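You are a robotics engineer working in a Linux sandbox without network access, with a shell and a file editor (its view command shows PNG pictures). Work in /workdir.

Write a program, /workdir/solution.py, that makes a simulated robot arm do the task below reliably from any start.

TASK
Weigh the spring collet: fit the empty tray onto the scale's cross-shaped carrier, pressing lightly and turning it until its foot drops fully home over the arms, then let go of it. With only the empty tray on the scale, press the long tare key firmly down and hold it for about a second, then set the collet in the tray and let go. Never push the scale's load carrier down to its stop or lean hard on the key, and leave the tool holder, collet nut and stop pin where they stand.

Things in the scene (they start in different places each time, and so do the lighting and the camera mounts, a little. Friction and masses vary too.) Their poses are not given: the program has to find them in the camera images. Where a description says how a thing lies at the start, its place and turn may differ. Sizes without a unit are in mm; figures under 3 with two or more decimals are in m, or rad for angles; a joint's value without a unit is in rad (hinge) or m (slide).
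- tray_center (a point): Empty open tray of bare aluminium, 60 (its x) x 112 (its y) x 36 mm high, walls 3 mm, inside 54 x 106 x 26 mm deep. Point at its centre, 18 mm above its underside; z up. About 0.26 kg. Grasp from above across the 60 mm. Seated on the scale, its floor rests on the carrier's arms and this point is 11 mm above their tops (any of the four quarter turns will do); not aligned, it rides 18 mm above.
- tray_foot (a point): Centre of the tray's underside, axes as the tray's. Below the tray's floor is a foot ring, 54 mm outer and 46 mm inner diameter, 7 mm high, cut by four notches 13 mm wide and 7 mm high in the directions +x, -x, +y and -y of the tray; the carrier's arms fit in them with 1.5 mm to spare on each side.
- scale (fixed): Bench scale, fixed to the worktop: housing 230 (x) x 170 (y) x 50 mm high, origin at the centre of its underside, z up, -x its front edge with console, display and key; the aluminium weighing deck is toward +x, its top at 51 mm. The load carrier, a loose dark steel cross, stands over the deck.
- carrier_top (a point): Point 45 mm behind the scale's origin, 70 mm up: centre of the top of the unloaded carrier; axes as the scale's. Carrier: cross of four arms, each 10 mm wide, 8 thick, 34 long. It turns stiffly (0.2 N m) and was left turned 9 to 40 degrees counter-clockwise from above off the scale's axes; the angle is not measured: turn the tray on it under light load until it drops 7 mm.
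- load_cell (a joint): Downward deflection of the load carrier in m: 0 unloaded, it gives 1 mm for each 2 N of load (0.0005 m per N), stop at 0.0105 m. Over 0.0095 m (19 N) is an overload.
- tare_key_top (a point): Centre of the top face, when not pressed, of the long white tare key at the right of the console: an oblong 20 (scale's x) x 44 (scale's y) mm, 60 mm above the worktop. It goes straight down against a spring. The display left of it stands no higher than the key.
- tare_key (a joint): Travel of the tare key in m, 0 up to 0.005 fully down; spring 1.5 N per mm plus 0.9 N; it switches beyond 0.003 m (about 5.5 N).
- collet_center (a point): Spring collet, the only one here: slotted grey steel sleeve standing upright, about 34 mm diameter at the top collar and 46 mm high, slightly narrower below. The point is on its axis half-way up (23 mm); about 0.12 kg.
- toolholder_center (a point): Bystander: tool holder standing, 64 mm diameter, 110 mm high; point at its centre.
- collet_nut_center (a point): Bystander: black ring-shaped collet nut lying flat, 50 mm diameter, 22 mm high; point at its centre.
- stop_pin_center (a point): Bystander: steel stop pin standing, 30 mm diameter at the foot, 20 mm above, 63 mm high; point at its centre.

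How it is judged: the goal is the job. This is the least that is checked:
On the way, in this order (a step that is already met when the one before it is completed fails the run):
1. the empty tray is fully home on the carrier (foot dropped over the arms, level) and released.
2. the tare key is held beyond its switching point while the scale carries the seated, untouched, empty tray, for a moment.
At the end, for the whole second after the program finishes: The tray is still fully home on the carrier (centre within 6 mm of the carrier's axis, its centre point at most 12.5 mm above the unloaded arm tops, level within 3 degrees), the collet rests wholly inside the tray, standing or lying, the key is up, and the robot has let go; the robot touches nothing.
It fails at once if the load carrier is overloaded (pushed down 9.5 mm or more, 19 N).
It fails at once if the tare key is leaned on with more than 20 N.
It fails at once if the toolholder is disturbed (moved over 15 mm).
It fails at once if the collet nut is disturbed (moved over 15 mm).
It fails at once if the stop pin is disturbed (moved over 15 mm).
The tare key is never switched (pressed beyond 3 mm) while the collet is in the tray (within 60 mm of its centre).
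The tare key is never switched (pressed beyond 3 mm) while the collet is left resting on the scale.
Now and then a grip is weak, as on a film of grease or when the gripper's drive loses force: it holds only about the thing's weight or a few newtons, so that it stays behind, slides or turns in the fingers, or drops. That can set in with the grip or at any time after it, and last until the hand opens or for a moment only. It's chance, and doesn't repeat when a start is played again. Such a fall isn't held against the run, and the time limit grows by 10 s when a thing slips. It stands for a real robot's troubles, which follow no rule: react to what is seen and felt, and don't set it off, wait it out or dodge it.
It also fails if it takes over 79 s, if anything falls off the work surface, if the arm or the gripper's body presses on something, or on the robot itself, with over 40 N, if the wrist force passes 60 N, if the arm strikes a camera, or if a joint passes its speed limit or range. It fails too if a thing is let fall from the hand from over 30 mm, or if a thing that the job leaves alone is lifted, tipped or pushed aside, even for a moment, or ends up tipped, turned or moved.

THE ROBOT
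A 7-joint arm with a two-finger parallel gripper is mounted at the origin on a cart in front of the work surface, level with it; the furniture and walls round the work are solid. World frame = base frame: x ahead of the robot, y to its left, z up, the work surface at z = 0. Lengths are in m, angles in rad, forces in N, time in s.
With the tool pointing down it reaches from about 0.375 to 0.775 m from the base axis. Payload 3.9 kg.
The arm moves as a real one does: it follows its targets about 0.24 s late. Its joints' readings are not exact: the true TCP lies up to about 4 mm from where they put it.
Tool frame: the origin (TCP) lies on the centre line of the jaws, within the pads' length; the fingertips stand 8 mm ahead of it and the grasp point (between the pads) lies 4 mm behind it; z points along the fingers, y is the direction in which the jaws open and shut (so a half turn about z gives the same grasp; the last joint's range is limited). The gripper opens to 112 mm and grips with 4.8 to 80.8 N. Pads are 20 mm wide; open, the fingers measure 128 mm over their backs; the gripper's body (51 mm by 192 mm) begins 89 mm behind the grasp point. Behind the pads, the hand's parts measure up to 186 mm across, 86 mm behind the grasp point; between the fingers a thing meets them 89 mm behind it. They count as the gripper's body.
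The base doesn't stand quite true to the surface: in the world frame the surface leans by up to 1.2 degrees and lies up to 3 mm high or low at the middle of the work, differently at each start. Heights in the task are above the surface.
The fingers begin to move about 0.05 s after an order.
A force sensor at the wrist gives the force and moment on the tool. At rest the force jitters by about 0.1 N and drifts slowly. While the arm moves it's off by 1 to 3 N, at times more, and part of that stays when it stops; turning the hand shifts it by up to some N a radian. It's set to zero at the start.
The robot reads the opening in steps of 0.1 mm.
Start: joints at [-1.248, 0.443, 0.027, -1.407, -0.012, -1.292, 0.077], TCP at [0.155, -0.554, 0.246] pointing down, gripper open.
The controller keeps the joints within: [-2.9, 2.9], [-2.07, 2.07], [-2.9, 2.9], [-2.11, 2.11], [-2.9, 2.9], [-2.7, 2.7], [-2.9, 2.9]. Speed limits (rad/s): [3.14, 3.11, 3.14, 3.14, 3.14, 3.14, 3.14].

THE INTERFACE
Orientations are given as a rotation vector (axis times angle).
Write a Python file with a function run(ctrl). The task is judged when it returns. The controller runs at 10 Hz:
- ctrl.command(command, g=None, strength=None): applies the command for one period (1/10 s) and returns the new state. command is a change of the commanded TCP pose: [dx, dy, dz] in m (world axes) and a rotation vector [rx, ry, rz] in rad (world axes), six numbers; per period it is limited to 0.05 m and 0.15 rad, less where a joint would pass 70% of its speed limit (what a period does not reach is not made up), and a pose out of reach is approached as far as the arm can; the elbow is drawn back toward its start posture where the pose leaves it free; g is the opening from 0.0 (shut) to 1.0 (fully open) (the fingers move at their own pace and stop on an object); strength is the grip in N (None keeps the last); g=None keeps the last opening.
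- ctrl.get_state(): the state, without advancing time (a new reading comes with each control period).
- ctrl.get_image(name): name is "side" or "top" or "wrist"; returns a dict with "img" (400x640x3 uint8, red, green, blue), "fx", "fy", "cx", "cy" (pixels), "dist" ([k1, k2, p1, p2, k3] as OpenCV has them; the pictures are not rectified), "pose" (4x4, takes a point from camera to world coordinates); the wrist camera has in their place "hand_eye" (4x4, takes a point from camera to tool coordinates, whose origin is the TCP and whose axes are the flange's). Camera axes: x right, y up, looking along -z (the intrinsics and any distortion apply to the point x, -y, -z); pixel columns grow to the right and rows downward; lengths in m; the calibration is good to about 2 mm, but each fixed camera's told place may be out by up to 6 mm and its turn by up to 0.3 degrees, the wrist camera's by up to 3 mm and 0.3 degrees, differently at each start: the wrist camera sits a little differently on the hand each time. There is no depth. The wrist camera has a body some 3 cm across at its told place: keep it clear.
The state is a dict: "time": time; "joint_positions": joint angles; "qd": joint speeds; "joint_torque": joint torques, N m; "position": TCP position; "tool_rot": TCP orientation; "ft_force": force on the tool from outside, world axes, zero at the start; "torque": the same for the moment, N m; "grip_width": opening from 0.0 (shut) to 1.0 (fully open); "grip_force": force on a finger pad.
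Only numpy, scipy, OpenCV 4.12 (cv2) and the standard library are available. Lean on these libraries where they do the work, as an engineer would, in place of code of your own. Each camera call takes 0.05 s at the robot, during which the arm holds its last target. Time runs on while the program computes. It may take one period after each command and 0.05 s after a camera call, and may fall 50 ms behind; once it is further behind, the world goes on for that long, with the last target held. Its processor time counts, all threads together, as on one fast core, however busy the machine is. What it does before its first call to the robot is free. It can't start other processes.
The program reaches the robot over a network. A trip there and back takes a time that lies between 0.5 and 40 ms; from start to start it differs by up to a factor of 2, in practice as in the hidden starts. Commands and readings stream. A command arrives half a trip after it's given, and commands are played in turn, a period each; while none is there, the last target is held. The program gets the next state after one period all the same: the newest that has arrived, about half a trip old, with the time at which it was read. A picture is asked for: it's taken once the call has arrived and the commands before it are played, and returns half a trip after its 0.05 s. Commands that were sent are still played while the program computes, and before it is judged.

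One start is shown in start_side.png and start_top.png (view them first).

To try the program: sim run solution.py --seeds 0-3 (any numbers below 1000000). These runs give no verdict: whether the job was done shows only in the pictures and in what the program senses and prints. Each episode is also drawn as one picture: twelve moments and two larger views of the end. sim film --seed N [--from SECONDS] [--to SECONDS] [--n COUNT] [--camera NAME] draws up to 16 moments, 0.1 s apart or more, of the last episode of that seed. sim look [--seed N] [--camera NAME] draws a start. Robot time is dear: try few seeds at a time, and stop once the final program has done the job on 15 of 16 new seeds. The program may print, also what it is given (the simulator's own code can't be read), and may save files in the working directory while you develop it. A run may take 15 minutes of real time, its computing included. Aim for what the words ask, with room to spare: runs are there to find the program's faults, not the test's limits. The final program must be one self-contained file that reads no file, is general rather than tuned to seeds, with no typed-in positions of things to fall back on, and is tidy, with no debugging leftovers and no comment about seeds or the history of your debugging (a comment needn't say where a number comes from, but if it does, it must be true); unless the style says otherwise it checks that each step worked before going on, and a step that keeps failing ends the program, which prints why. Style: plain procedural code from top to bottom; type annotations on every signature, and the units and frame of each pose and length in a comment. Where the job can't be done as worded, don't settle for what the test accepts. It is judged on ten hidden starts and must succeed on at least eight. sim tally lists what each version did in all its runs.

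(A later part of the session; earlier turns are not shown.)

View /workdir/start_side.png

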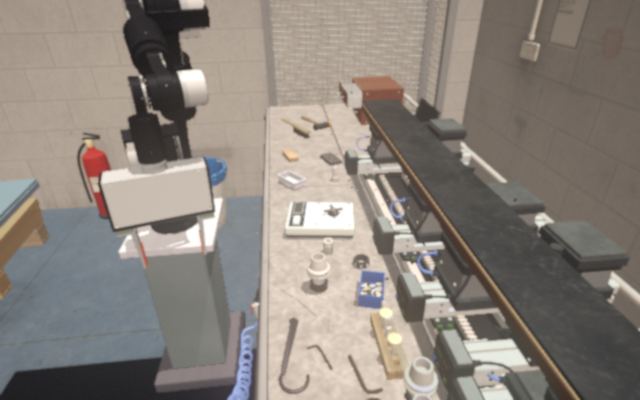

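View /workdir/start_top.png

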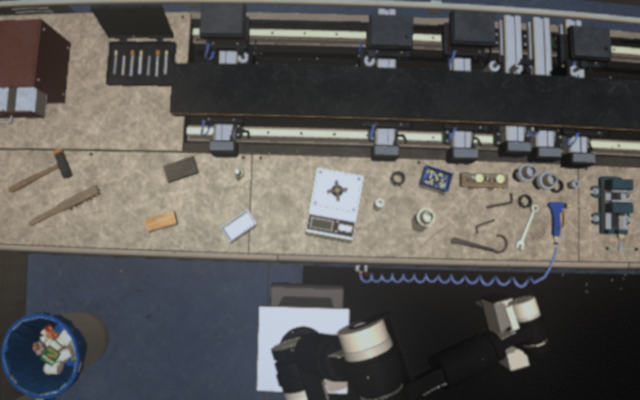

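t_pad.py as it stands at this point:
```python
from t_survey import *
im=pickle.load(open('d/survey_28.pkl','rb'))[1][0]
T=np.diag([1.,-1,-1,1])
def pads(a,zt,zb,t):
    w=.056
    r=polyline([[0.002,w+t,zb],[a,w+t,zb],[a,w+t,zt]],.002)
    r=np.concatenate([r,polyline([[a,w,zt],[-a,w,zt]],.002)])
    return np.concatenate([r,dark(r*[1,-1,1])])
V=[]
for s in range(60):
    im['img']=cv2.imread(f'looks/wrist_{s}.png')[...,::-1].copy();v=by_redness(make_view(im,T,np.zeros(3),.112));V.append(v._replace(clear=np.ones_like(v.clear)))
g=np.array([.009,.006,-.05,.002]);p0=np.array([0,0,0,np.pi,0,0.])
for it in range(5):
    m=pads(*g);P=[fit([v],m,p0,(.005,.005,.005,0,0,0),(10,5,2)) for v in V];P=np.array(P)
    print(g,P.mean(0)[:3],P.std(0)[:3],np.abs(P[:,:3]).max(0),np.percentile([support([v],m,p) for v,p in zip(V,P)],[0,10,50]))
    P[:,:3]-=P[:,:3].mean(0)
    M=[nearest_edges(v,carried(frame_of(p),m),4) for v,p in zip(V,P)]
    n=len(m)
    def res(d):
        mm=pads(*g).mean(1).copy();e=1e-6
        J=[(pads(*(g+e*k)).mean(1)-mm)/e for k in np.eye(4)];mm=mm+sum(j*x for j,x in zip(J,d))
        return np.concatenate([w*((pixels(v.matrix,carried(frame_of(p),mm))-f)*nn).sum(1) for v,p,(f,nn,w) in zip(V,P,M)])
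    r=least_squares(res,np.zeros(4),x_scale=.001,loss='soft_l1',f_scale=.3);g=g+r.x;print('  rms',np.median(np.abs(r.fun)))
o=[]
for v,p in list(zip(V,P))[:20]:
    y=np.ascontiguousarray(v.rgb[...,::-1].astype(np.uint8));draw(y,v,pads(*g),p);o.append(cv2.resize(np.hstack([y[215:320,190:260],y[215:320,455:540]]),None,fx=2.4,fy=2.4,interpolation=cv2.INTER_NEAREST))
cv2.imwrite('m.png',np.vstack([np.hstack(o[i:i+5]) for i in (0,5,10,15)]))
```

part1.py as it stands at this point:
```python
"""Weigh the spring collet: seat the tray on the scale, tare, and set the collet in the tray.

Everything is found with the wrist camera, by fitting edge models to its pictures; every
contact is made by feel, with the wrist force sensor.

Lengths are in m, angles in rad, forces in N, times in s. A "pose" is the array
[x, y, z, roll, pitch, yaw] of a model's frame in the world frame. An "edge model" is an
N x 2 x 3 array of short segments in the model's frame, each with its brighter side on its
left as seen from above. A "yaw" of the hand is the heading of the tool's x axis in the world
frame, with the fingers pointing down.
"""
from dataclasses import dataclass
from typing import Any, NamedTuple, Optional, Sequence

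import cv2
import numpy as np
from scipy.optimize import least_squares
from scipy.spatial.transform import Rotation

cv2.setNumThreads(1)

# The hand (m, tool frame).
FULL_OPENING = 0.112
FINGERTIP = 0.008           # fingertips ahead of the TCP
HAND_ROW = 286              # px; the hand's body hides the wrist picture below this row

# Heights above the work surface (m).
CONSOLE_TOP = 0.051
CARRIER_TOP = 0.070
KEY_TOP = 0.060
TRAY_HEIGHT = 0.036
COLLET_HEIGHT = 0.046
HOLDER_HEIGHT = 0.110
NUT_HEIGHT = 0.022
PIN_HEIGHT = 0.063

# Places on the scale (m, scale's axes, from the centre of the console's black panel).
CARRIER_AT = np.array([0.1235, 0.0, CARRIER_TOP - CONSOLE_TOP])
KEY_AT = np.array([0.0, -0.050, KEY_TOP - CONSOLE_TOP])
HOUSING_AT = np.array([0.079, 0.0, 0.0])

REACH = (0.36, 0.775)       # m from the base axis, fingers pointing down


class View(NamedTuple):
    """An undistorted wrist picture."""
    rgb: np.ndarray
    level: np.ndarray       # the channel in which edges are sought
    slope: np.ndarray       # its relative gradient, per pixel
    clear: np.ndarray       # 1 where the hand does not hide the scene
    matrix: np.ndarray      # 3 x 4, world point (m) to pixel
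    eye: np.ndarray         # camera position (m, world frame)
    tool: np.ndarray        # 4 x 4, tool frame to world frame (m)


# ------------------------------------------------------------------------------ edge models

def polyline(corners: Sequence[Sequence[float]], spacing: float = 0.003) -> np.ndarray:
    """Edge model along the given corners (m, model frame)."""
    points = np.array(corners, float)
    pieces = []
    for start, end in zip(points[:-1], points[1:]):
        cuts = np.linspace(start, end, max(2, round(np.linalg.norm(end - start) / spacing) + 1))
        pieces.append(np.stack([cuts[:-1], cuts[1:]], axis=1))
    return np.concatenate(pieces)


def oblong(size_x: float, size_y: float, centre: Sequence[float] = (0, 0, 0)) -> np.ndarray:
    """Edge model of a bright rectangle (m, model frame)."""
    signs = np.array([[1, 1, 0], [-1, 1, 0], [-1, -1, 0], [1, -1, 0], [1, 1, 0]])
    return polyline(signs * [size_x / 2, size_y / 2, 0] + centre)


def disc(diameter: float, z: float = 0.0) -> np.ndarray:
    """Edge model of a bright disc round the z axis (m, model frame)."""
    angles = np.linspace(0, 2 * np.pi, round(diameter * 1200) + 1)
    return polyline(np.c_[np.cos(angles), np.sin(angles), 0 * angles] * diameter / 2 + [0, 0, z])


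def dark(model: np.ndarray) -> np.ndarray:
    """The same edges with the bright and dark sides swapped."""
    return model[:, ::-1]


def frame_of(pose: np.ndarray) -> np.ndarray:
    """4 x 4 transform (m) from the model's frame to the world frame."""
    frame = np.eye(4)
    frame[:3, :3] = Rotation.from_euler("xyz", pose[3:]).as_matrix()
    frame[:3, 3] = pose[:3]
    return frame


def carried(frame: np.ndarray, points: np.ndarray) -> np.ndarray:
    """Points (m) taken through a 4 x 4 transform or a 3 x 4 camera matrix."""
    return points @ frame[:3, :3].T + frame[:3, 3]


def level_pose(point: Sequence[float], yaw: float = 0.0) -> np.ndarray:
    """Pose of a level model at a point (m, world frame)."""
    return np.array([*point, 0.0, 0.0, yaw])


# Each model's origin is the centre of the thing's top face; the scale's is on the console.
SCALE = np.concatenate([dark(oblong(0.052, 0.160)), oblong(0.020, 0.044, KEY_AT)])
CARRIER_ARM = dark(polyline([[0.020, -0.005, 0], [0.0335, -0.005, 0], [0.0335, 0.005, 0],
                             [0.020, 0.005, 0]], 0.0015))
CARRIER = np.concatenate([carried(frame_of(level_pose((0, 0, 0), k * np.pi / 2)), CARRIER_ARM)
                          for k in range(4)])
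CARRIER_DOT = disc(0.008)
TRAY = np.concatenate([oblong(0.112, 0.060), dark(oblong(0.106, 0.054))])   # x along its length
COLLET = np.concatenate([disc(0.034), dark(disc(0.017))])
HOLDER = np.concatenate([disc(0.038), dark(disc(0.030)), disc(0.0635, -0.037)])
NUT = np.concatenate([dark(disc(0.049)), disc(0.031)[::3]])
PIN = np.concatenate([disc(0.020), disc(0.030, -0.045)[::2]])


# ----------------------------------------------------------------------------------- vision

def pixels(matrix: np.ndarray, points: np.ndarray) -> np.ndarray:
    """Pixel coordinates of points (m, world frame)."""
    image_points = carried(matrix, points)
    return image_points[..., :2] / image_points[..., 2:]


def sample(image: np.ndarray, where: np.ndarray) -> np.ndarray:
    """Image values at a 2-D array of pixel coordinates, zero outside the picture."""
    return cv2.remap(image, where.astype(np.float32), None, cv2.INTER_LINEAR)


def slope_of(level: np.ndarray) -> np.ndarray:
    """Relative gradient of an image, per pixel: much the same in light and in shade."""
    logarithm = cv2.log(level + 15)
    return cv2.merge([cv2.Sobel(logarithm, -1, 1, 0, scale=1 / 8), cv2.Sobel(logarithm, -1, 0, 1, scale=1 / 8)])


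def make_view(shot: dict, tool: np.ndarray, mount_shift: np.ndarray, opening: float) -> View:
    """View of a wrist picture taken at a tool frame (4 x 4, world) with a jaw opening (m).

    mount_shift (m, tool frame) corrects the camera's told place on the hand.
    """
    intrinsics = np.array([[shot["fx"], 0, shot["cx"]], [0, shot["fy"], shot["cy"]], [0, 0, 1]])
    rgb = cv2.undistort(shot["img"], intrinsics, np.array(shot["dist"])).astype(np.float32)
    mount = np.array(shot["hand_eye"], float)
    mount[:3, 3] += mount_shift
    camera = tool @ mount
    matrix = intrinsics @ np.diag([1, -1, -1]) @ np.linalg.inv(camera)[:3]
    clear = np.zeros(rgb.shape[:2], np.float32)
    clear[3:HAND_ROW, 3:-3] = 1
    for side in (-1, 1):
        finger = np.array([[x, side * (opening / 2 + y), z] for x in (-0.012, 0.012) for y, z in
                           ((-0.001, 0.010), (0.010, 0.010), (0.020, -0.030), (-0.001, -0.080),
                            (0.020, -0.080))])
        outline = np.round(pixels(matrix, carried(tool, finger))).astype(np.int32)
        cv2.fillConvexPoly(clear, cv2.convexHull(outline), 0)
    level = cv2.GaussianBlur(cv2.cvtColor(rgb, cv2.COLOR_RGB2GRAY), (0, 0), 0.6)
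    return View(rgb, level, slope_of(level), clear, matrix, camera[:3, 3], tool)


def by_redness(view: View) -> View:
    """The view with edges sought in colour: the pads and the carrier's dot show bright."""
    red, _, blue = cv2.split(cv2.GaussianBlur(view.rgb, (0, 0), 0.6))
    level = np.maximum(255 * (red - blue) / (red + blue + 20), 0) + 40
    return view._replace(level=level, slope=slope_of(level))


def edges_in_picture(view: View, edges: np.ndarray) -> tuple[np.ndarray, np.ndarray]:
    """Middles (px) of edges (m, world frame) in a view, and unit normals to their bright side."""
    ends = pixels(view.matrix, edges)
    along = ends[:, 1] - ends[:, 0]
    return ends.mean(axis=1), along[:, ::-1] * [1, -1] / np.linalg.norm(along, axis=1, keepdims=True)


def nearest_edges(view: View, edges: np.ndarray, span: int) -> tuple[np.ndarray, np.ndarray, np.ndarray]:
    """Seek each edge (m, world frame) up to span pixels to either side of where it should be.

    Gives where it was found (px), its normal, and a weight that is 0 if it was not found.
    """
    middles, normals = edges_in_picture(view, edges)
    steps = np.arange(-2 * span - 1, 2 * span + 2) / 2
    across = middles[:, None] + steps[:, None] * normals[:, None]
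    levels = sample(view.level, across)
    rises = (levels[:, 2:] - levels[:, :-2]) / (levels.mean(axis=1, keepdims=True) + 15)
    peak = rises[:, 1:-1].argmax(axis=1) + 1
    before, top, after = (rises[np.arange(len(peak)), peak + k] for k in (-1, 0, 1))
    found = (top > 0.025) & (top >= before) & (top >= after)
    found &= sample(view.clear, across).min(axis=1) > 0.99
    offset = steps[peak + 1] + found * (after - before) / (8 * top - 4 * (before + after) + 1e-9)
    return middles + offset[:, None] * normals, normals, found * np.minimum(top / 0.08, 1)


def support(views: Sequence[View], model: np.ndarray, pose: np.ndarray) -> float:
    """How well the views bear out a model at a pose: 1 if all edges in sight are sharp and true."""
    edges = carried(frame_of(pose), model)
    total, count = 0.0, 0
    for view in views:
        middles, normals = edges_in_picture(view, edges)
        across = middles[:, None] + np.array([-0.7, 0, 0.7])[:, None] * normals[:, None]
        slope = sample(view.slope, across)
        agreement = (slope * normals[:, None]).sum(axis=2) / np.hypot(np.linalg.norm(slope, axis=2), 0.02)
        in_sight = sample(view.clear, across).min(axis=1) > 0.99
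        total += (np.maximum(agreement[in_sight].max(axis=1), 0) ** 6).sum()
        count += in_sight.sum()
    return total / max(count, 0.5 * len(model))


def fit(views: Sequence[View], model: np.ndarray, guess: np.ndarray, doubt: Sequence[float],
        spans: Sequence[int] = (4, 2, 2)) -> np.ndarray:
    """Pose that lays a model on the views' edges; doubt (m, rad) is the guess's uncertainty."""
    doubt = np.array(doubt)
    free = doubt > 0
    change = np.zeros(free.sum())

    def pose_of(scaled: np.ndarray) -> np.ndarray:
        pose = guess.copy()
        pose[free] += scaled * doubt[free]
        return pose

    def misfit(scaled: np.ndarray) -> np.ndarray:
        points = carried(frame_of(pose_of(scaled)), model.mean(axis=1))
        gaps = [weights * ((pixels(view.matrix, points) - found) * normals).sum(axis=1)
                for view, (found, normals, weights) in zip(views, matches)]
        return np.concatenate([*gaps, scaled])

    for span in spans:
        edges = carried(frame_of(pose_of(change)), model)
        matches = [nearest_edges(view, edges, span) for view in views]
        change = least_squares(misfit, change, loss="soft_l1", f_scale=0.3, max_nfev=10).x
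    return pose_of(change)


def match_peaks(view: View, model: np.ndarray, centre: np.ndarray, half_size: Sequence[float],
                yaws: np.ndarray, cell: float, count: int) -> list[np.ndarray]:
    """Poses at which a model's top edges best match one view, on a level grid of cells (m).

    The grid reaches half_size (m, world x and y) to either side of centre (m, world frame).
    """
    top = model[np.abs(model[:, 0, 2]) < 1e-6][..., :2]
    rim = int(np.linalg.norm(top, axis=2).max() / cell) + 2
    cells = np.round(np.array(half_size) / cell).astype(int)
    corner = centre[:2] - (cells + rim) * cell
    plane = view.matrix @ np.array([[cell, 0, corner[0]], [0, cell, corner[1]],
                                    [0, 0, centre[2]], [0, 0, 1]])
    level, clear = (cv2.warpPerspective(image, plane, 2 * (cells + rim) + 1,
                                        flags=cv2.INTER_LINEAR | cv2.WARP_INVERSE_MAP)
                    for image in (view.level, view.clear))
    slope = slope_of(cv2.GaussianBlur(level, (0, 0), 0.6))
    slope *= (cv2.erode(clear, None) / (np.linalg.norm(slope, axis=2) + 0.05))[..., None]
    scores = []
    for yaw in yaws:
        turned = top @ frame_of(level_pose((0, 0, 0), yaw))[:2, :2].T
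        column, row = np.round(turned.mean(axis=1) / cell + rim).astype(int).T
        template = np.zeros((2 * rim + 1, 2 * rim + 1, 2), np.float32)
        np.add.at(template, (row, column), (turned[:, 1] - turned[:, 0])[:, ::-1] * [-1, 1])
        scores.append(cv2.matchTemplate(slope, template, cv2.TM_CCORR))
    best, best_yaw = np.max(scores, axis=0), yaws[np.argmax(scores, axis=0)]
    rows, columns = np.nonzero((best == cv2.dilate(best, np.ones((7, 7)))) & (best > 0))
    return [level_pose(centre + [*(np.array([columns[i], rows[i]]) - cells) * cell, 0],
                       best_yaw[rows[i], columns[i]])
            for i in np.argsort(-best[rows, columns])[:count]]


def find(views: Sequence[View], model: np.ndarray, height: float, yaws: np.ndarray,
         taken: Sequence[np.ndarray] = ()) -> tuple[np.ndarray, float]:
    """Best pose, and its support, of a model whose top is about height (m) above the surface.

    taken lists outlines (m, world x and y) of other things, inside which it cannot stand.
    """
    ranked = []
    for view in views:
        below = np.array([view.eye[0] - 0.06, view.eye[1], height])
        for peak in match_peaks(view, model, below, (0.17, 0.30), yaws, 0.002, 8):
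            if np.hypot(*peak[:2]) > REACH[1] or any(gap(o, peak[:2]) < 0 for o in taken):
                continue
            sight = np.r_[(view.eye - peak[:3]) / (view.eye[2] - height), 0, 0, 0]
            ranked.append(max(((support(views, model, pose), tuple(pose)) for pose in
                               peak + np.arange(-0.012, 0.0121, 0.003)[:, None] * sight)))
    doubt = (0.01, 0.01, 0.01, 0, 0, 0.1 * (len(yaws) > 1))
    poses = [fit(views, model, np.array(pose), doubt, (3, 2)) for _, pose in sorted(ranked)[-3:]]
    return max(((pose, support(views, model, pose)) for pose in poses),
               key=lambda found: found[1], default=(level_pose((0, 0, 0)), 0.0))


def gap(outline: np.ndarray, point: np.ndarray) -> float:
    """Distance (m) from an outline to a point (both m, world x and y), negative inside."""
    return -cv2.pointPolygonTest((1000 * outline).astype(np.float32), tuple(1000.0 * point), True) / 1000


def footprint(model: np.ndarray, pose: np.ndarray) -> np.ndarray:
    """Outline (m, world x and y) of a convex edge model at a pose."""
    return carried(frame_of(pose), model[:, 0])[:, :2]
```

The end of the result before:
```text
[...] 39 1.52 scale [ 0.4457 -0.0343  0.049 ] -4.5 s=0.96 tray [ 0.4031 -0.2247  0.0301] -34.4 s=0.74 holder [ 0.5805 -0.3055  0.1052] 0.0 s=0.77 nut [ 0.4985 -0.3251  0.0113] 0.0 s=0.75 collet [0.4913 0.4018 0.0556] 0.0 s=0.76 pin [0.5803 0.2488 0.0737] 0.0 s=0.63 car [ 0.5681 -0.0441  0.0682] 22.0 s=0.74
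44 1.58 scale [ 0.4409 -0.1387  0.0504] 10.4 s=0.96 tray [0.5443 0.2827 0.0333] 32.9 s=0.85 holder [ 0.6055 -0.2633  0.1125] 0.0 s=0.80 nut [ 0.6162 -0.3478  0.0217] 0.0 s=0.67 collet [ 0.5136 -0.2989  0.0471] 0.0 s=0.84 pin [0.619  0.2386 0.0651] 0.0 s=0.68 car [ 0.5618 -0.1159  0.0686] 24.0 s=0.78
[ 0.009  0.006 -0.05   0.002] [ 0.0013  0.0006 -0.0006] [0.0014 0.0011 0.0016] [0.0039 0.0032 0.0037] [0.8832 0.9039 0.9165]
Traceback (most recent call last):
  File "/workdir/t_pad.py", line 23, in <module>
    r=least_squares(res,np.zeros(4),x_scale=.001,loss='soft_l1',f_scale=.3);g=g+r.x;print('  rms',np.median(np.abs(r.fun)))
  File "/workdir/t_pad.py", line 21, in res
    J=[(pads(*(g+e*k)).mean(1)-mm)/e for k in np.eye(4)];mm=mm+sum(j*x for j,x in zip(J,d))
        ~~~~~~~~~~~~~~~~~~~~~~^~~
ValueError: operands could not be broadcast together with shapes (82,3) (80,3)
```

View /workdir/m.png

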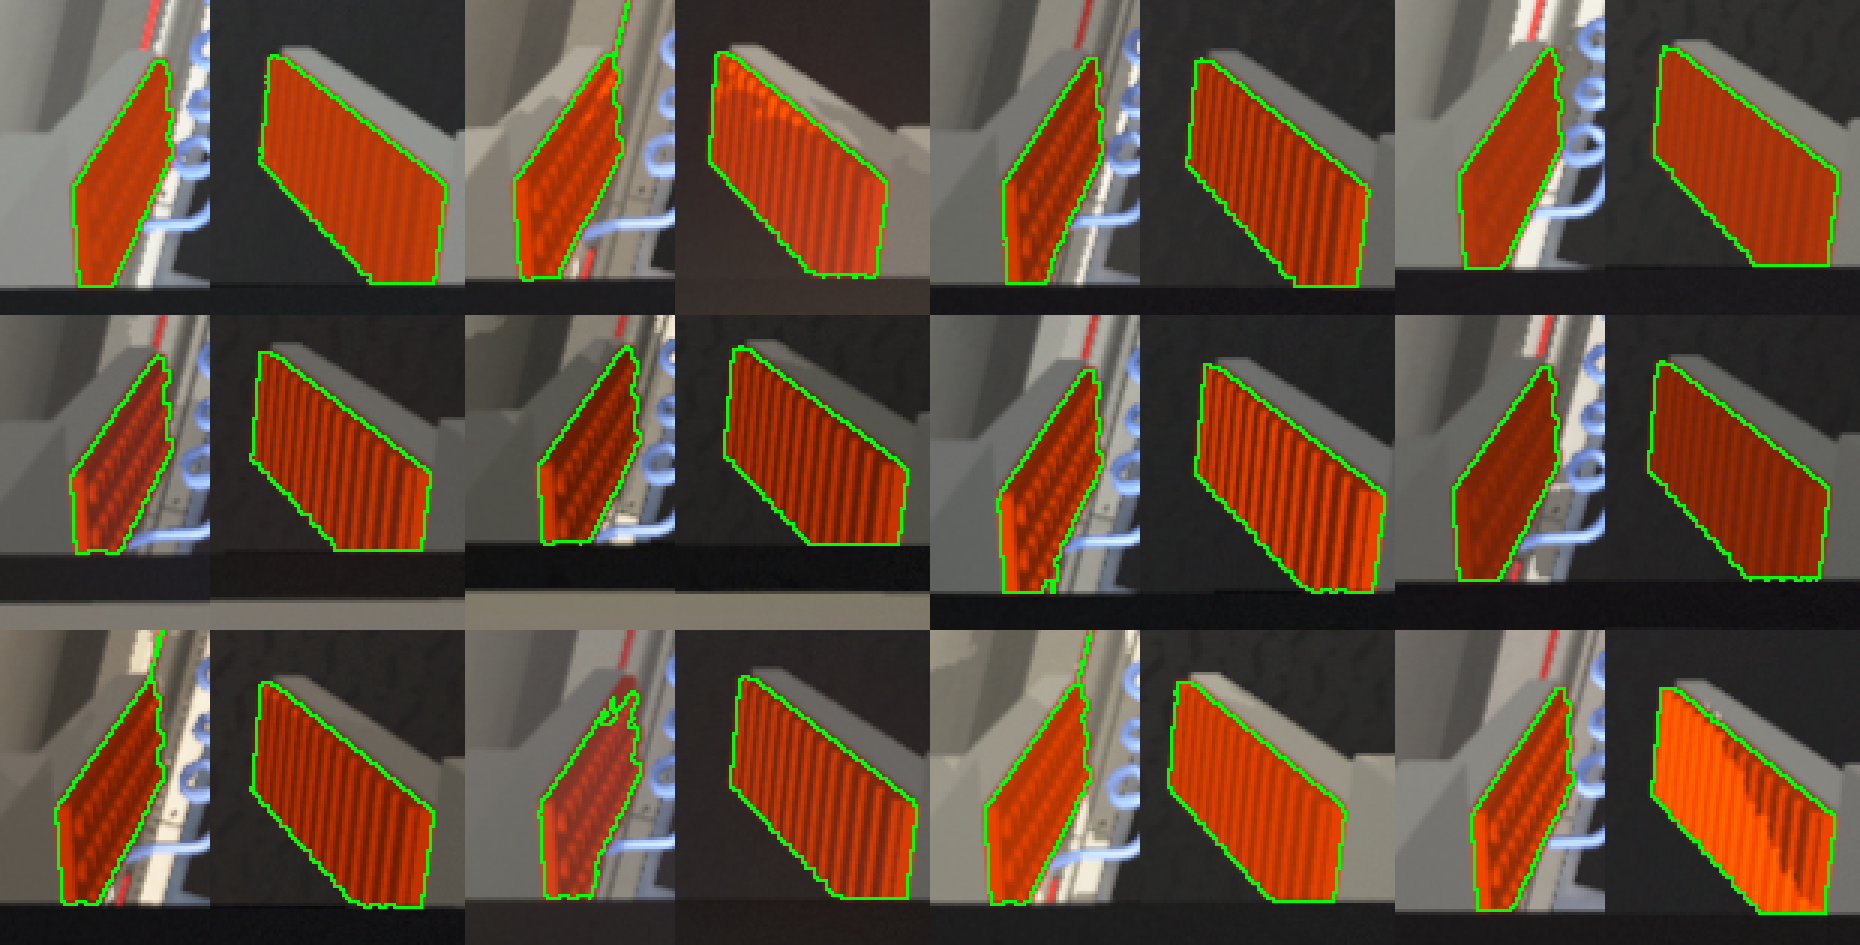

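```bash
cd /workdir; sed -i 's/(0.17, 0.30), yaws/(0.17, 0.36), yaws/' part1.py; python3 t_survey.py | grep '^23'
python3 - <<'E'
s=open('t_pad.py').read()
s=s.replace('''    r=polyline([[0.002,w+t,zb],[a,w+t,zb],[a,w+t,zt]],.002)
    r=np.concatenate([r,polyline([[a,w,zt],[-a,w,zt]],.002)])''','''    def L(p,q,n): c=np.linspace(p,q,n+1);return np.stack([c[:-1],c[1:]],1)
    r=np.concatenate([L([0.002,w+t,zb],[a,w+t,zb],8),L([a,w+t,zb],[a,w+t,zt],25),L([a,w,zt],[-a,w,zt],10)])''').replace('range(5):','range(8):')
open('t_pad.py','w').write(s)
E
python3 t_pad.py
```

View /workdir/m.png

```text
23 1.84 scale [ 0.4473 -0.0085  0.0518] -9.3 s=0.96 tray [0.4787 0.2314 0.0395] -12.5 s=0.80 holder [ 0.5934 -0.2809  0.1164] 0.0 s=0.78 nut [ 0.6202 -0.3551  0.0315] 0.0 s=0.70 collet [ 0.3545 -0.3292  0.0148] 0.0 s=0.90 pin [0.6292 0.2552 0.0699] 0.0 s=0.67 car [ 0.5693 -0.0283  0.0722] 19.6 s=0.71
[ 0.009  0.006 -0.05   0.002] [ 0.0013  0.0006 -0.0022] [0.0014 0.0011 0.0013] [0.0039 0.0032 0.0048] [0.9101 0.9154 0.9229]
  rms 0.1585048576956909
[ 0.0082  0.0077 -0.0429  0.0041] [ 0.      0.     -0.0003] [0.0014 0.0011 0.0014] [0.0027 0.0027 0.0029] [0.9348 0.9429 0.9538]
  rms 0.13620811229994007
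[ 0.0081  0.0078 -0.0424  0.0042] [ 0.  0. -0.] [0.0014 0.0011 0.0014] [0.0027 0.0027 0.0027] [0.9343 0.9425 0.9538]
  rms 0.1292629717161875
[ 0.0081  0.0078 -0.0424  0.0042] [ 0.  0. -0.] [0.0014 0.0011 0.0014] [0.0027 0.0027 0.0027] [0.9343 0.9426 0.9539]
  rms 0.1304897961884847
[ 0.0081  0.0078 -0.0424  0.0042] [ 0.  0. -0.] [0.0014 0.0011 0.0014] [0.0027 0.0027 0.0027] [0.9343 0.9425 0.9543]
  rms 0.1289347123265705
[ 0.0081  0.0078 -0.0424  0.0042] [ 0.  0. -0.] [0.0014 0.0011 0.0014] [0.0027 0.0027 0.0027] [0.9346 0.9427 0.9541]
  rms 0.12985031072676773
[ 0.0081  0.0078 -0.0424  0.0042] [-0.  0. -0.] [0.0014 0.0011 0.0014] [0.0027 0.0027 0.0027] [0.9343 0.9436 0.9542]
  rms 0.12906498753806173
[ 0.0081  0.0078 -0.0424  0.0042] [ 0.  0. -0.] [0.0014 0.0011 0.0014] [0.0027 0.0027 0.0027] [0.9343 0.9428 0.9539]
  rms 0.1289429305501427
```

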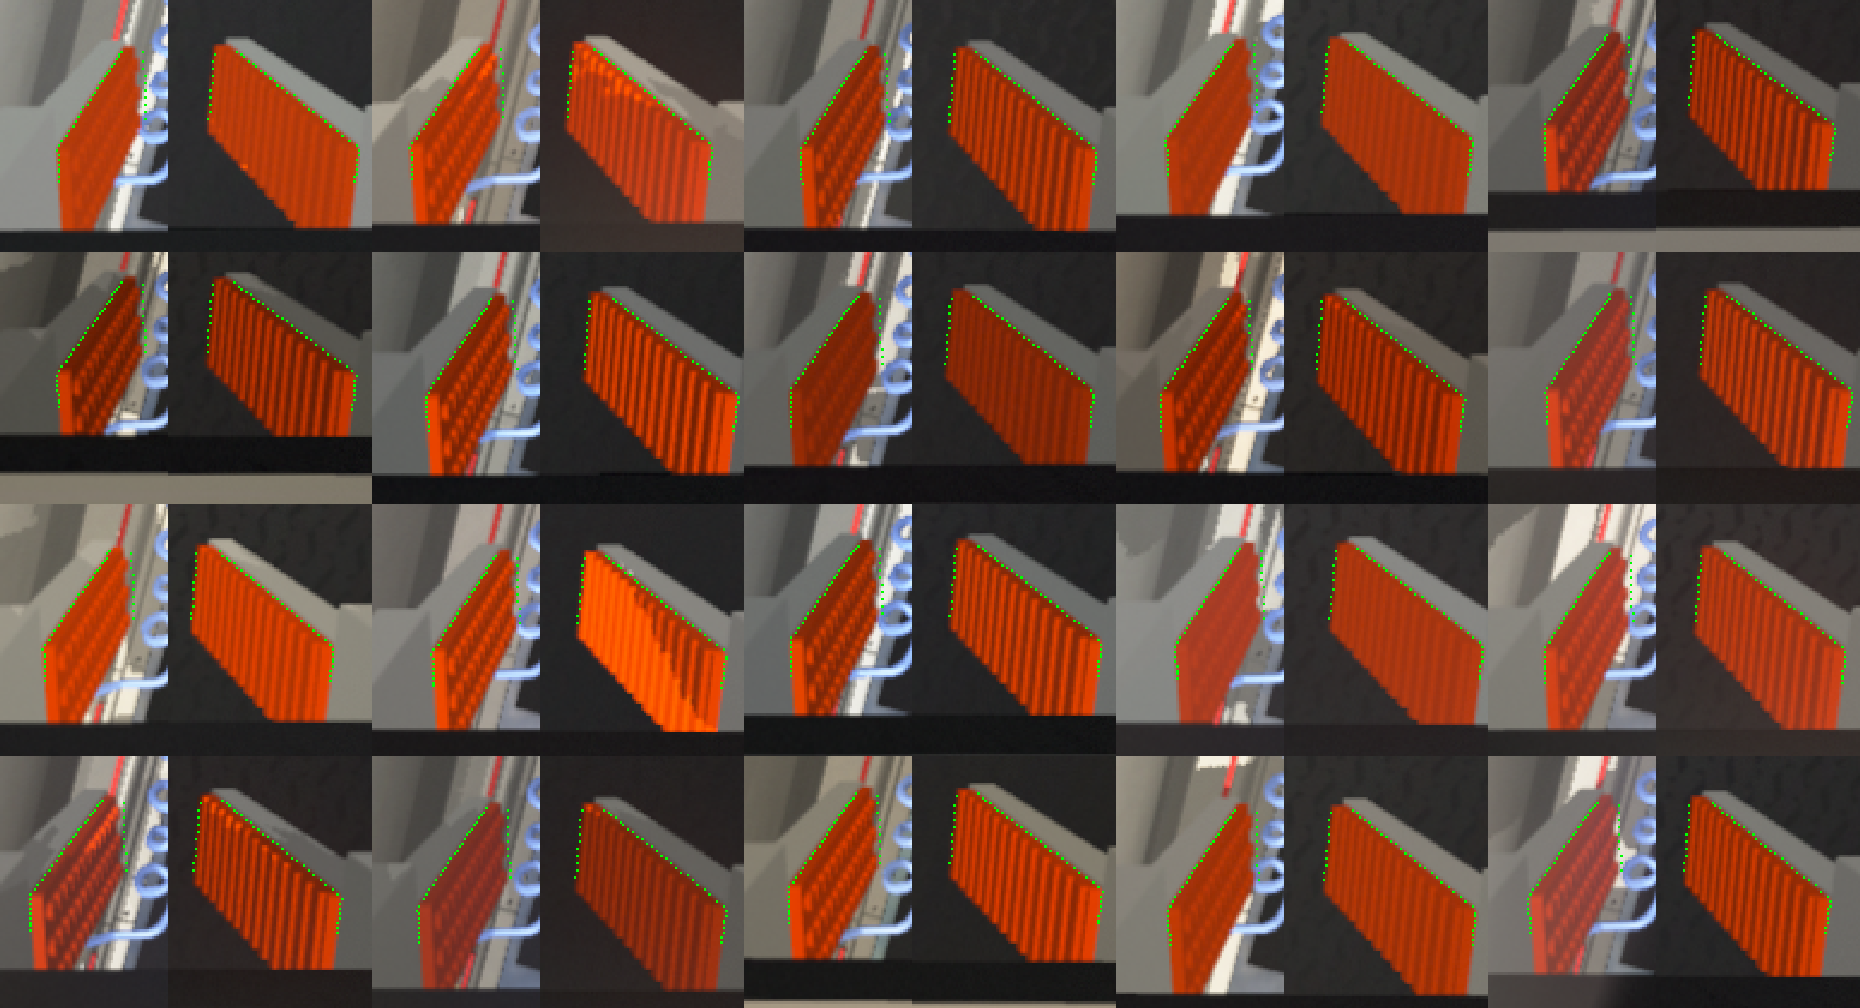

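```bash
cd /workdir; python3 - <<'E'
s=open('part1.py').read()
s=s.replace('''        gaps = [weights * ((pixels(view.matrix, points) - found) * normals).sum(axis=1)
                for view, (found, normals, weights) in zip(views, matches)]
        return np.concatenate([*gaps, scaled])
''','''        gaps = np.concatenate([weights * ((pixels(view.matrix, points) - found) * normals).sum(axis=1)
                               for view, (found, normals, weights) in zip(views, matches)])
        return np.r_[gaps / np.sqrt(np.hypot(1, gaps / 0.4)), scaled]   # stray edges count less
''').replace('loss="soft_l1", f_scale=0.3, max_nfev=10','ftol=1e-3')
s=s.replace('''            ranked.append(max(((support(views, model, pose), tuple(pose)) for pose in
                               peak + np.arange(-0.012, 0.0121, 0.003)[:, None] * sight)))
    doubt = (0.01, 0.01, 0.01, 0, 0, 0.1 * (len(yaws) > 1))''','''            ranked.append(max((support(views, model, peak + rise * sight) - 5 * abs(rise),
                               tuple(peak + rise * sight)) for rise in np.linspace(-0.012, 0.012, 9)))
    doubt = (0.01, 0.01, 0.002, 0, 0, 0.1 * (len(yaws) > 1))''')
s=s.replace('''

# ----------------------------------------------------------------------------------- vision''','''
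# Outline of the red pads with the jaws fully open (m, tool frame), as the wrist camera sees it.
PAD = np.concatenate([polyline([[0.002, 0.0602, -0.0424], [0.0081, 0.0602, -0.0424],
                                [0.0081, 0.0602, 0.0078]], 0.0015),
                      polyline([[0.0081, 0.056, 0.0078], [-0.0081, 0.056, 0.0078]], 0.0015)])
PADS = np.concatenate([PAD, dark(PAD * [1, -1, 1])])


# ----------------------------------------------------------------------------------- vision''')
open('part1.py','w').write(s)
E
python3 t_survey.py | grep -v '^  ' | cut -c1-330
cat > part2.py <<'E'


# ----------------------------------------------------------------------------------- motion

@dataclass
class Robot:
    """The controller, and what the program remembers about it."""
    ctrl: Any
    state: dict
    sent: np.ndarray            # 4 x 4, tool frame as last commanded (m, world frame)
    goal: np.ndarray            # 4 x 4, tool frame that is wanted (m, world frame)
    trim: np.ndarray            # added to the goal so that the readings meet it (m, world axes)
    mount_shift: np.ndarray     # the wrist camera's place less its told place (m, tool frame)


def hand_frame(point: Sequence[float], yaw: float) -> np.ndarray:
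    """Tool frame (4 x 4, world) with the TCP at a point (m, world) and the fingers down."""
    return frame_of(np.array([*point, np.pi, 0.0, yaw]))


def tool_frame(state: dict) -> np.ndarray:
    """Tool frame (4 x 4, m, world) as the robot reads it."""
    frame = np.eye(4)
    frame[:3, :3] = Rotation.from_rotvec(state["tool_rot"]).as_matrix()
    frame[:3, 3] = state["position"]
    return frame


def pose_of_frame(frame: np.ndarray) -> np.ndarray:
    """Pose of a 4 x 4 frame (m, world)."""
    return np.r_[frame[:3, 3], Rotation.from_matrix(frame[:3, :3]).as_euler("xyz")]


def shifted(frame: np.ndarray, shift: Sequence[float]) -> np.ndarray:
    """A frame (4 x 4, world) moved by shift (m, world axes)."""
    return frame_of(level_pose(shift)) @ frame


def difference(start: np.ndarray, end: np.ndarray) -> np.ndarray:
    """Shift (m) and rotation vector (rad), in world axes, from one 4 x 4 frame to another."""
    return np.r_[end[:3, 3] - start[:3, 3],
                 Rotation.from_matrix(end[:3, :3] @ start[:3, :3].T).as_rotvec()]


def between(start: np.ndarray, end: np.ndarray, share: float) -> np.ndarray:
    """The frame (4 x 4, world) a share of the way from one frame to another."""
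    change = share * difference(start, end)
    frame = shifted(start, change[:3])
    frame[:3, :3] = Rotation.from_rotvec(change[3:]).as_matrix() @ start[:3, :3]
    return frame


def nearest_turn(yaw: float, period: float, wanted: float) -> float:
    """Of the angles yaw + k * period, the one nearest to wanted."""
    return yaw + period * round((wanted - yaw) / period)


def opening_of(robot: Robot) -> float:
    """Gap between the pads (m)."""
    return robot.state["grip_width"] * FULL_OPENING


def step(robot: Robot, goal: np.ndarray, opening: Optional[float] = None) -> None:
    """Command a tool frame (4 x 4, m, world), and a jaw opening (m), for one period."""
    target = shifted(goal, robot.trim)
    robot.state = robot.ctrl.command(difference(robot.sent, target),
                                     None if opening is None else opening / FULL_OPENING, GRIP)
    robot.sent, robot.goal = target, goal


def path_to(robot: Robot, goal: np.ndarray, speed: float) -> list[np.ndarray]:
    """Tool frames, one per period, on a smooth straight way to goal (4 x 4, world); speed in m/s."""
    change = difference(robot.goal, goal)
    periods = max(np.linalg.norm(change[:3]) / speed, np.linalg.norm(change[3:]) / TURN_SPEED) / PERIOD
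    pace = np.convolve(np.ones(int(periods) + 1), [1, 2, 2, 1])
    return [between(robot.goal, goal, share) for share in np.cumsum(pace) / pace.sum()]


def move(robot: Robot, goal: np.ndarray, speed: float = FAST, opening: Optional[float] = None) -> None:
    """Go straight to a tool frame (4 x 4, m, world) at a speed (m/s), setting the opening (m)."""
    for frame in path_to(robot, goal, speed):
        step(robot, frame, opening)


def settle(robot: Robot, tolerance: float = 0.002) -> None:
    """Wait until the TCP has come to rest within tolerance (m) of its goal."""
    for count in range(20):
        before = robot.state["position"]
        step(robot, robot.goal)
        error = robot.goal[:3, 3] - robot.state["position"]
        drift = np.linalg.norm(robot.state["position"] - before)
        if count >= 3 and np.linalg.norm(error) < tolerance and drift < tolerance / 3:
            return
        if count >= 6:
            robot.trim = np.clip(robot.trim + 0.2 * error, -0.003, 0.003)


def set_jaws(robot: Robot, opening: float) -> None:
    """Open or shut the jaws toward an opening (m) and wait until they stop."""
    for count in range(15):
        before = opening_of(robot)
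        step(robot, robot.goal, opening)
        if count >= 2 and abs(opening_of(robot) - before) < 0.0005:
            return


def rest_force(robot: Robot) -> np.ndarray:
    """Mean wrist force (N, world axes) over a moment of standing still."""
    forces = [robot.state["ft_force"]]
    for _ in range(2):
        step(robot, robot.goal)
        forces.append(robot.state["ft_force"])
    return np.mean(forces, axis=0)


def look(robot: Robot) -> View:
    """Take a wrist picture; its tool frame is midway between the readings before and after."""
    before = tool_frame(robot.state)
    shot = robot.ctrl.get_image("wrist")
    step(robot, robot.goal)
    return make_view(shot, between(before, tool_frame(robot.state), 0.5), robot.mount_shift,
                     opening_of(robot))


def look_down_on(robot: Robot, point: np.ndarray, yaw: float, opening: float) -> View:
    """Bring the camera over a point (m, world), hand at yaw and jaws at opening (m), and look."""
    frame = hand_frame((point[0], point[1], max(point[2] + 0.06, TRAVEL_HEIGHT)), yaw)
    move(robot, shifted(frame, frame[:3, :3] @ [-0.05, 0, 0]), opening=opening)
    settle(robot)
    return look(robot)


def rise(robot: Robot, height: float, speed: float = FAST) -> None:
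    """Go straight up until the TCP is at height (m, world z) or above."""
    if robot.goal[2, 3] < height:
        move(robot, shifted(robot.goal, (0, 0, height - robot.goal[2, 3])), speed)


def lower(robot: Robot, goal: np.ndarray, speed: float, limit: float) -> bool:
    """Go to a tool frame (4 x 4, world) at speed (m/s); back off, False, if limit (N) is felt."""
    start, unloaded = robot.goal, robot.state["ft_force"]
    for frame in path_to(robot, goal, speed) + 4 * [goal]:
        step(robot, frame)
        if np.linalg.norm(robot.state["ft_force"] - unloaded) > limit:
            step(robot, between(tool_frame(robot.state), start, 0.1))
            move(robot, start)
            return False
    return True


def lean(robot: Robot, goal: np.ndarray, unloaded: np.ndarray, load: float, floor: float) -> float:
    """One period of pressing on the load carrier with load (N); gives the load felt (N).

    goal (4 x 4, world) gives all but the height, which follows the force down to floor (m,
    world z of the TCP) at the most. unloaded is the wrist force (N, world axes) out of contact.
    """
    felt = robot.state["ft_force"][2] - unloaded[2]
    height = robot.goal[2, 3] + np.clip(0.22 * (felt - load) / CARRIER_RATE, -0.0008, 0.002)
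    robot.trim[:2] += 0.15 * (robot.goal[:2, 3] - robot.state["position"][:2])
    robot.trim = np.clip(robot.trim, -0.003, 0.003)
    step(robot, shifted(goal, (0, 0, max(height, floor) - goal[2, 3])))
    return felt


def touch_down(robot: Robot, unloaded: np.ndarray, load: float, floor: float) -> Optional[float]:
    """Press down on the carrier until it bears load (N), going no lower than floor (m, world z).

    Gives the TCP's height (m, world z) at which the carrier would just be touched, or None.
    """
    goal, bearing, at_floor = robot.goal, 0, 0
    while at_floor < 6:
        position = robot.state["position"]
        felt = lean(robot, goal, unloaded, load, floor)
        bearing = bearing + 1 if felt > 0.7 * load else 0
        at_floor += robot.goal[2, 3] < floor + 1e-6
        if bearing >= 3:
            return position[2] + felt / CARRIER_RATE
    return None
E
python3 - <<'E'
s=open('/workdir/part1.py').read()
s=s.replace('''

class View(''','''PERIOD = 0.1                # s
FAST, CARRY, SLOW = 0.42, 0.28, 0.08    # m/s
TURN_SPEED = 1.3            # rad/s
TRAVEL_HEIGHT = 0.150       # m, world z of the TCP; the fingertips pass over the tool holder
GRIP = 45.0                 # N
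CARRIER_RATE = 2000.0       # N/m


class View(''')
open('/workdir/part1.py','w').write(s)
E
cat > rec.py <<'E'


import pickle as _pk, traceback as _tb
np.set_printoptions(precision=4,suppress=True,linewidth=170)
_run=run
class _Rec:
    def __init__(s,c): s.c=c; s.log=[]; s.shots=[]; s.cp=np.zeros(3); s.g=None
    def get_state(s):
        st=s.c.get_state()
        if not s.log: s.cp=np.array(st['position'])
        return st
    def command(s,cmd,g=None,strength=None):
        if g is not None: s.g=g
        if 'FAULT' in globals(): g,strength=FAULT(s,g,strength)
        st=s.c.command(cmd,g,strength); s.cp=s.cp+cmd[:3]; s.log.append(dict(st,cp=s.cp,g=s.g))
        if s.shots and 'after' not in s.shots[-1]: s.shots[-1]['after']=st
        return st
    def get_image(s,n):
        im=s.c.get_image(n); s.shots.append(dict(im,state=s.log[-1] if s.log else s.c.get_state())); return im
def run(ctrl):
    r=_Rec(ctrl)
    try: _run(r)
    except Exception: print(_tb.format_exc())
    finally: _pk.dump((r.log,r.shots),open('d/last.pkl','wb'))
E
cat > exp1.py <<'E'


def run(ctrl):
    st=ctrl.get_state();T=tool_frame(st);r=Robot(ctrl,st,T,T,np.zeros(3),np.zeros(3))
    v=by_redness(look(r));v=v._replace(clear=np.ones_like(v.clear));p0=pose_of_frame(v.tool)
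    p=fit([v],PADS,p0,(.005,.005,.005,0,0,0),(10,5,2));r.mount_shift=v.tool[:3,:3].T@(p0-p)[:3];print(r.mount_shift,support([v],PADS,p))
    V=[]
    for y in (-.28,.02,.32):
        move(r,hand_frame((.475,y,.40),0),opening=0);settle(r,.003);V.append(look(r))
    sc,q=find(V,SCALE,CONSOLE_TOP,np.radians(np.arange(-24,25,2.)));print(sc,q)
    tr,q=find(V,TRAY,TRAY_HEIGHT,np.radians(np.arange(-90,90,4.)));print(tr,q,r.state['time'])
    yaw=nearest_turn(tr[5],np.pi,np.arctan2(tr[1],tr[0]));tr[5]=yaw
    v=look_down_on(r,tr[:3],yaw,.076);tr=fit([v],TRAY,tr,(.01,.01,.004,0,0,.1),(8,4,2));print(tr,support([v],TRAY,tr))
    g=hand_frame(tr[:3]-[0,0,.010],tr[5]);move(r,shifted(g,(0,0,.04)));settle(r,.001);v2=look(r)
    t2=fit([v2],TRAY,tr,(.01,.01,.004,.02,.02,.1));print('hover',t2,support([v2],TRAY,t2))
    print(lower(r,g,SLOW,8));set_jaws(r,0);print(opening_of(r),r.state['grip_force'],r.state['time'])
    def held():
        v=look(r);p=fit([v],TRAY,pose_of_frame(v.tool@np.linalg.inv(g)@frame_of(tr)),(.01,.01,.004,.003,.05,.02),(6,3,2));H=np.linalg.inv(v.tool)@frame_of(p);print('held',r.state['time'],pose_of_frame(np.diag([1,-1,-1,1])@H),support([v],TRAY,p));return v,H
    held();move(r,shifted(g,(0,0,.015)),SLOW);settle(r);held()
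    c=level_pose(carried(frame_of(sc),CARRIER_AT));ys=sc[5]+np.radians(np.arange(0,50,2.));cy=ys[np.argmax([support(V,CARRIER,level_pose(c[:3],y)) for y in ys])]
    rise(r,c[2]+.018+.026,CARRY);f=hand_frame((c[0],c[1],c[2]+.018+.026),cy);move(r,shifted(f,f[:3,:3]@[-.088,0,0]),CARRY);settle(r,.001)
    v,H=held();d=fit([by_redness(v)],CARRIER_DOT,c,(.01,.01,0,0,0,0),(8,4,2));cr=fit([v],CARRIER,level_pose(d[:3],cy),(.01,.01,.01,0,0,.1),(3,2,2));print('dot',c,d,support([by_redness(v)],CARRIER_DOT,d),cr,cy,support([v],CARRIER,cr))
    foot=H@frame_of(level_pose((0,0,-TRAY_HEIGHT)))
    at=lambda dz,dy:frame_of(level_pose(d[:3]+[0,0,dz],cr[5]+dy))@np.linalg.inv(foot)
    move(r,at(.012,-.17),CARRY);move(r,at(.006,-.17));settle(r,.0006);u=rest_force(r);fl=at(-.014,0)[2,3];print('start',r.state['time'],at(0,0)[:3,3])
    z1=touch_down(r,u,4.5,fl);print(z1,r.state['time'])
    for a in np.linspace(-.17,0,14): lean(r,at(0,a),u,4.5,fl)
    z2=touch_down(r,u,4.5,fl);print(z2,r.state['time']);held()
    for i in range(6): lean(r,r.goal,u,2.5,fl)
    set_jaws(r,.076);rise(r,TRAVEL_HEIGHT)
    v=look_down_on(r,d[:3]+[0,0,.029],cr[5],.076);p=fit([v],TRAY,level_pose(d[:3]+[0,0,.028],cr[5]),(.01,.01,.004,.02,.02,.1),(6,3,2));print('seated',p,p[:3]-d[:3],support([v],TRAY,p))
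    v=look_down_on(r,carried(frame_of(sc),KEY_AT),sc[5],0);s2=fit([v],SCALE,sc,(.01,.01,.004,0,0,.05),(6,3,2));print('scale',s2,support([v],SCALE,s2))
    k=carried(frame_of(s2),KEY_AT);g=hand_frame(k+[0,0,FINGERTIP+.005],s2[5]);move(r,shifted(g,(0,0,.05)));move(r,g,.15);settle(r,.001);u=rest_force(r);print('key',r.state['time'],k[2]+FINGERTIP)
    for i in range(60):
        f=r.state['ft_force'][2]-u[2]
        if f>10: break
        step(r,shifted(r.goal,(0,0,-.0006 if f<4 else -.00015)))
    for i in range(12): step(r,r.goal)
    move(r,g);rise(r,TRAVEL_HEIGHT);settle(r)
E
cat > showlog.py <<'E'
import pickle,sys,numpy as np
from scipy.spatial.transform import Rotation as R
np.set_printoptions(precision=1,suppress=True,linewidth=170,floatmode='fixed')
l,s=pickle.load(open(sys.argv[1],'rb'))
for x in l:
    if float(sys.argv[2])<=x['time']<=float(sys.argv[3]):
        print('%.2f'%x['time'],x['cp']*1000,(x['position']-x['cp'])*1000,'z %.1f yaw %.1f'%(x['position'][2]*1000,R.from_rotvec(x['tool_rot']).as_euler('xyz',True)[2]),x['ft_force'],'Mz %.2f w %.1f gf %.1f'%(x['torque'][2],x['grip_width']*112,x['grip_force']))
E
cat part1.py part2.py exp1.py rec.py > pr.py; sim run pr.py --seeds 1; cp d/last.pkl d/e1.pkl
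```

```text
0 1.77 scale [ 0.4797 -0.0559  0.0514] -11.1 s=0.96 tray [0.5367 0.3335 0.047 ] 33.8 s=0.77 holder [ 0.6047 -0.2508  0.107 ] 0.0 s=0.80 nut [ 0.5848 -0.3247  0.0149] 0.0 s=0.71 collet [ 0.48   -0.2016  0.0431] 0.0 s=0.75 pin [0.6003 0.2683 0.0734] 0.0 s=0.69 car [ 0.6001 -0.0801  0.0701] 22.6 s=0.73
6 1.77 scale [ 0.4382 -0.1369  0.0535] -3.0 s=0.95 tray [ 0.3827 -0.3783  0.0322] 68.6 s=0.67 holder [ 0.4864 -0.341   0.1111] 0.0 s=0.82 nut [ 0.5768 -0.3245  0.0195] 0.0 s=0.78 collet [0.4556 0.3421 0.0543] 0.0 s=0.73 pin [0.5801 0.2687 0.0705] 0.0 s=0.63 car [ 0.5615 -0.1437  0.0694] 36.4 s=0.77
11 1.79 scale [ 0.4181 -0.0718  0.0431] -10.8 s=0.96 tray [ 0.4073 -0.432   0.0348] 83.5 s=0.86 holder [ 0.5739 -0.3033  0.1066] 0.0 s=0.82 nut [ 0.5493 -0.3797  0.0202] 0.0 s=0.68 collet [0.4152 0.3783 0.0419] 0.0 s=0.81 pin [0.6127 0.3191 0.0582] 0.0 s=0.74 car [ 0.5393 -0.0957  0.0633] 1.9 s=0.77
20 1.78 scale [ 0.45   -0.0717  0.05  ] 0.2 s=0.96 tray [ 0.4206 -0.3668  0.0373] -30.4 s=0.68 holder [ 0.5792 -0.2842  0.1123] 0.0 s=0.78 nut [ 0.5519 -0.3798  0.0226] 0.0 s=0.68 collet [0.4716 0.3371 0.0442] 0.0 s=0.78 pin [0.6113 0.2829 0.0646] 0.0 s=0.69 car [ 0.5729 -0.0705  0.0709] 21.6 s=0.71
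23 1.73 scale [ 0.4472 -0.0085  0.0516] -9.3 s=0.96 tray [0.4787 0.2313 0.0395] -12.6 s=0.80 holder [ 0.5935 -0.2809  0.1164] 0.0 s=0.77 nut [ 0.62   -0.3548  0.033 ] 0.0 s=0.71 collet [ 0.3659 -0.3078  0.0452] 0.0 s=0.88 pin [0.6295 0.2551 0.0676] 0.0 s=0.74 car [ 0.5692 -0.0281  0.0737] 19.6 s=0.61
25 1.89 scale [ 0.459  -0.0898  0.0499] -3.1 s=0.96 tray [ 0.4886 -0.254   0.0336] -1.7 s=0.82 holder [ 0.6058 -0.299   0.1065] 0.0 s=0.83 nut [ 0.6511 -0.356   0.0189] 0.0 s=0.60 collet [0.4464 0.2617 0.0472] 0.0 s=0.82 pin [0.5852 0.2663 0.0645] 0.0 s=0.76 car [ 0.582  -0.0967  0.0674] 5.1 s=0.77
27 1.85 scale [0.4475 0.0725 0.0507] -4.2 s=0.95 tray [ 0.4503 -0.2353  0.0327] -71.3 s=0.75 holder [ 0.6134 -0.2621  0.1081] 0.0 s=0.81 nut [ 0.609  -0.3381  0.0214] 0.0 s=0.62 collet [0.5613 0.2101 0.0491] 0.0 s=0.72 pin [0.6065 0.251  0.0705] 0.0 s=0.64 car [0.5698 0.0638 0.0721] 33.4 s=0.65
28 1.83 scale [0.4845 0.0444 0.0509] -10.9 s=0.95 tray [0.5594 0.3847 0.0425] -58.6 s=0.78 holder [ 0.5869 -0.2188  0.1106] 0.0 s=0.81 nut [ 0.6333 -0.3494  0.0215] 0.0 s=0.69 collet [ 0.4038 -0.246   0.0421] 0.0 s=0.65 pin [0.6161 0.2967 0.0672] 0.0 s=0.69 car [0.6043 0.0212 0.0722] -1.3 s=0.64
39 1.92 scale [ 0.4458 -0.0344  0.0495] -4.4 s=0.96 tray [ 0.4031 -0.2246  0.0302] -34.4 s=0.74 holder [ 0.5805 -0.3056  0.1047] 0.0 s=0.77 nut [ 0.4985 -0.325   0.0117] 0.0 s=0.75 collet [0.4901 0.4028 0.053 ] 0.0 s=0.75 pin [0.5805 0.249  0.0708] 0.0 s=0.65 car [ 0.5681 -0.0441  0.0691] 21.9 s=0.69
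44 1.92 scale [ 0.4409 -0.1387  0.0505] 10.4 s=0.96 tray [0.5443 0.2827 0.0334] 32.9 s=0.85 holder [ 0.6056 -0.2634  0.1123] 0.0 s=0.80 nut [ 0.6159 -0.3477  0.0217] 0.0 s=0.67 collet [ 0.5135 -0.2995  0.0462] 0.0 s=0.84 pin [0.6194 0.2392 0.0615] 0.0 s=0.75 car [ 0.5618 -0.1158  0.0693] 24.0 s=0.77
seed 1: ran (39.95 s, 1.51 s of it while the program computed)
  peaks (forces smoothed over 0.04 s; joint_speed as a share of its limit): {'wrist_N': 17.53, 'joint_speed': 0.27}
  printed:
    [0.0012 0.0018 0.0001] 0.95382134400788
    [0.4615 0.0405 0.0514 0.     0.     0.1754] 0.9468087268678701
    [ 0.4493 -0.1981  0.0361  0.      0.     -0.8641] 0.7066856439816782 5.8333
    [ 0.4503 -0.2006  0.0381  0.      0.     -0.8697] 0.9163669134324266
    hover [ 0.4505 -0.2029  0.0355  0.0006  0.0056 -0.8697] 0.8956654654418859
    True
    0.05968271186440678 45.01784384250641 14.2667
    held 14.425 [0.0016 0.0005 0.0072 0.0001 0.0077 0.0045] 0.7500615009765091
    held 15.5917 [ 0.0015  0.0008  0.0055  0.0001 -0.004   0.0013] 0.7472463014964092
    held 18.8583 [ 0.0013  0.0009  0.0061  0.      0.0238 -0.0026] 0.6344065071995655
    dot [0.5831 0.062  0.0704 0.     0.     0.    ] [0.5827 0.0592 0.0704 0.     0.     0.    ] 0.9873729409619523 [0.5823 0.0592 0.0699 0.     0.     0.4972] 0.4895989199962778 0.8010399192606915
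    start 20.7583 [0.5821 0.0578 0.1003]
    0.0970008093041396 23.6583
    0.09047203541933757 26.7583
    held 26.9167 [ 0.0012  0.0009  0.0056  0.      0.0163 -0.0012] 0.6462222846810148
    seated [0.5823 0.0593 0.0959 0.0182 0.0213 0.4853] [-0.0004  0.0002  0.0255] 0.6134907342173229
    scale [0.4619 0.0383 0.0502 0.     0.     0.173 ] 0.9373169719375554
    key 33.1417 0.06719091232121728
seed 1 drawn, picture: /workdir/pics/film_14_1.png
1 run
```

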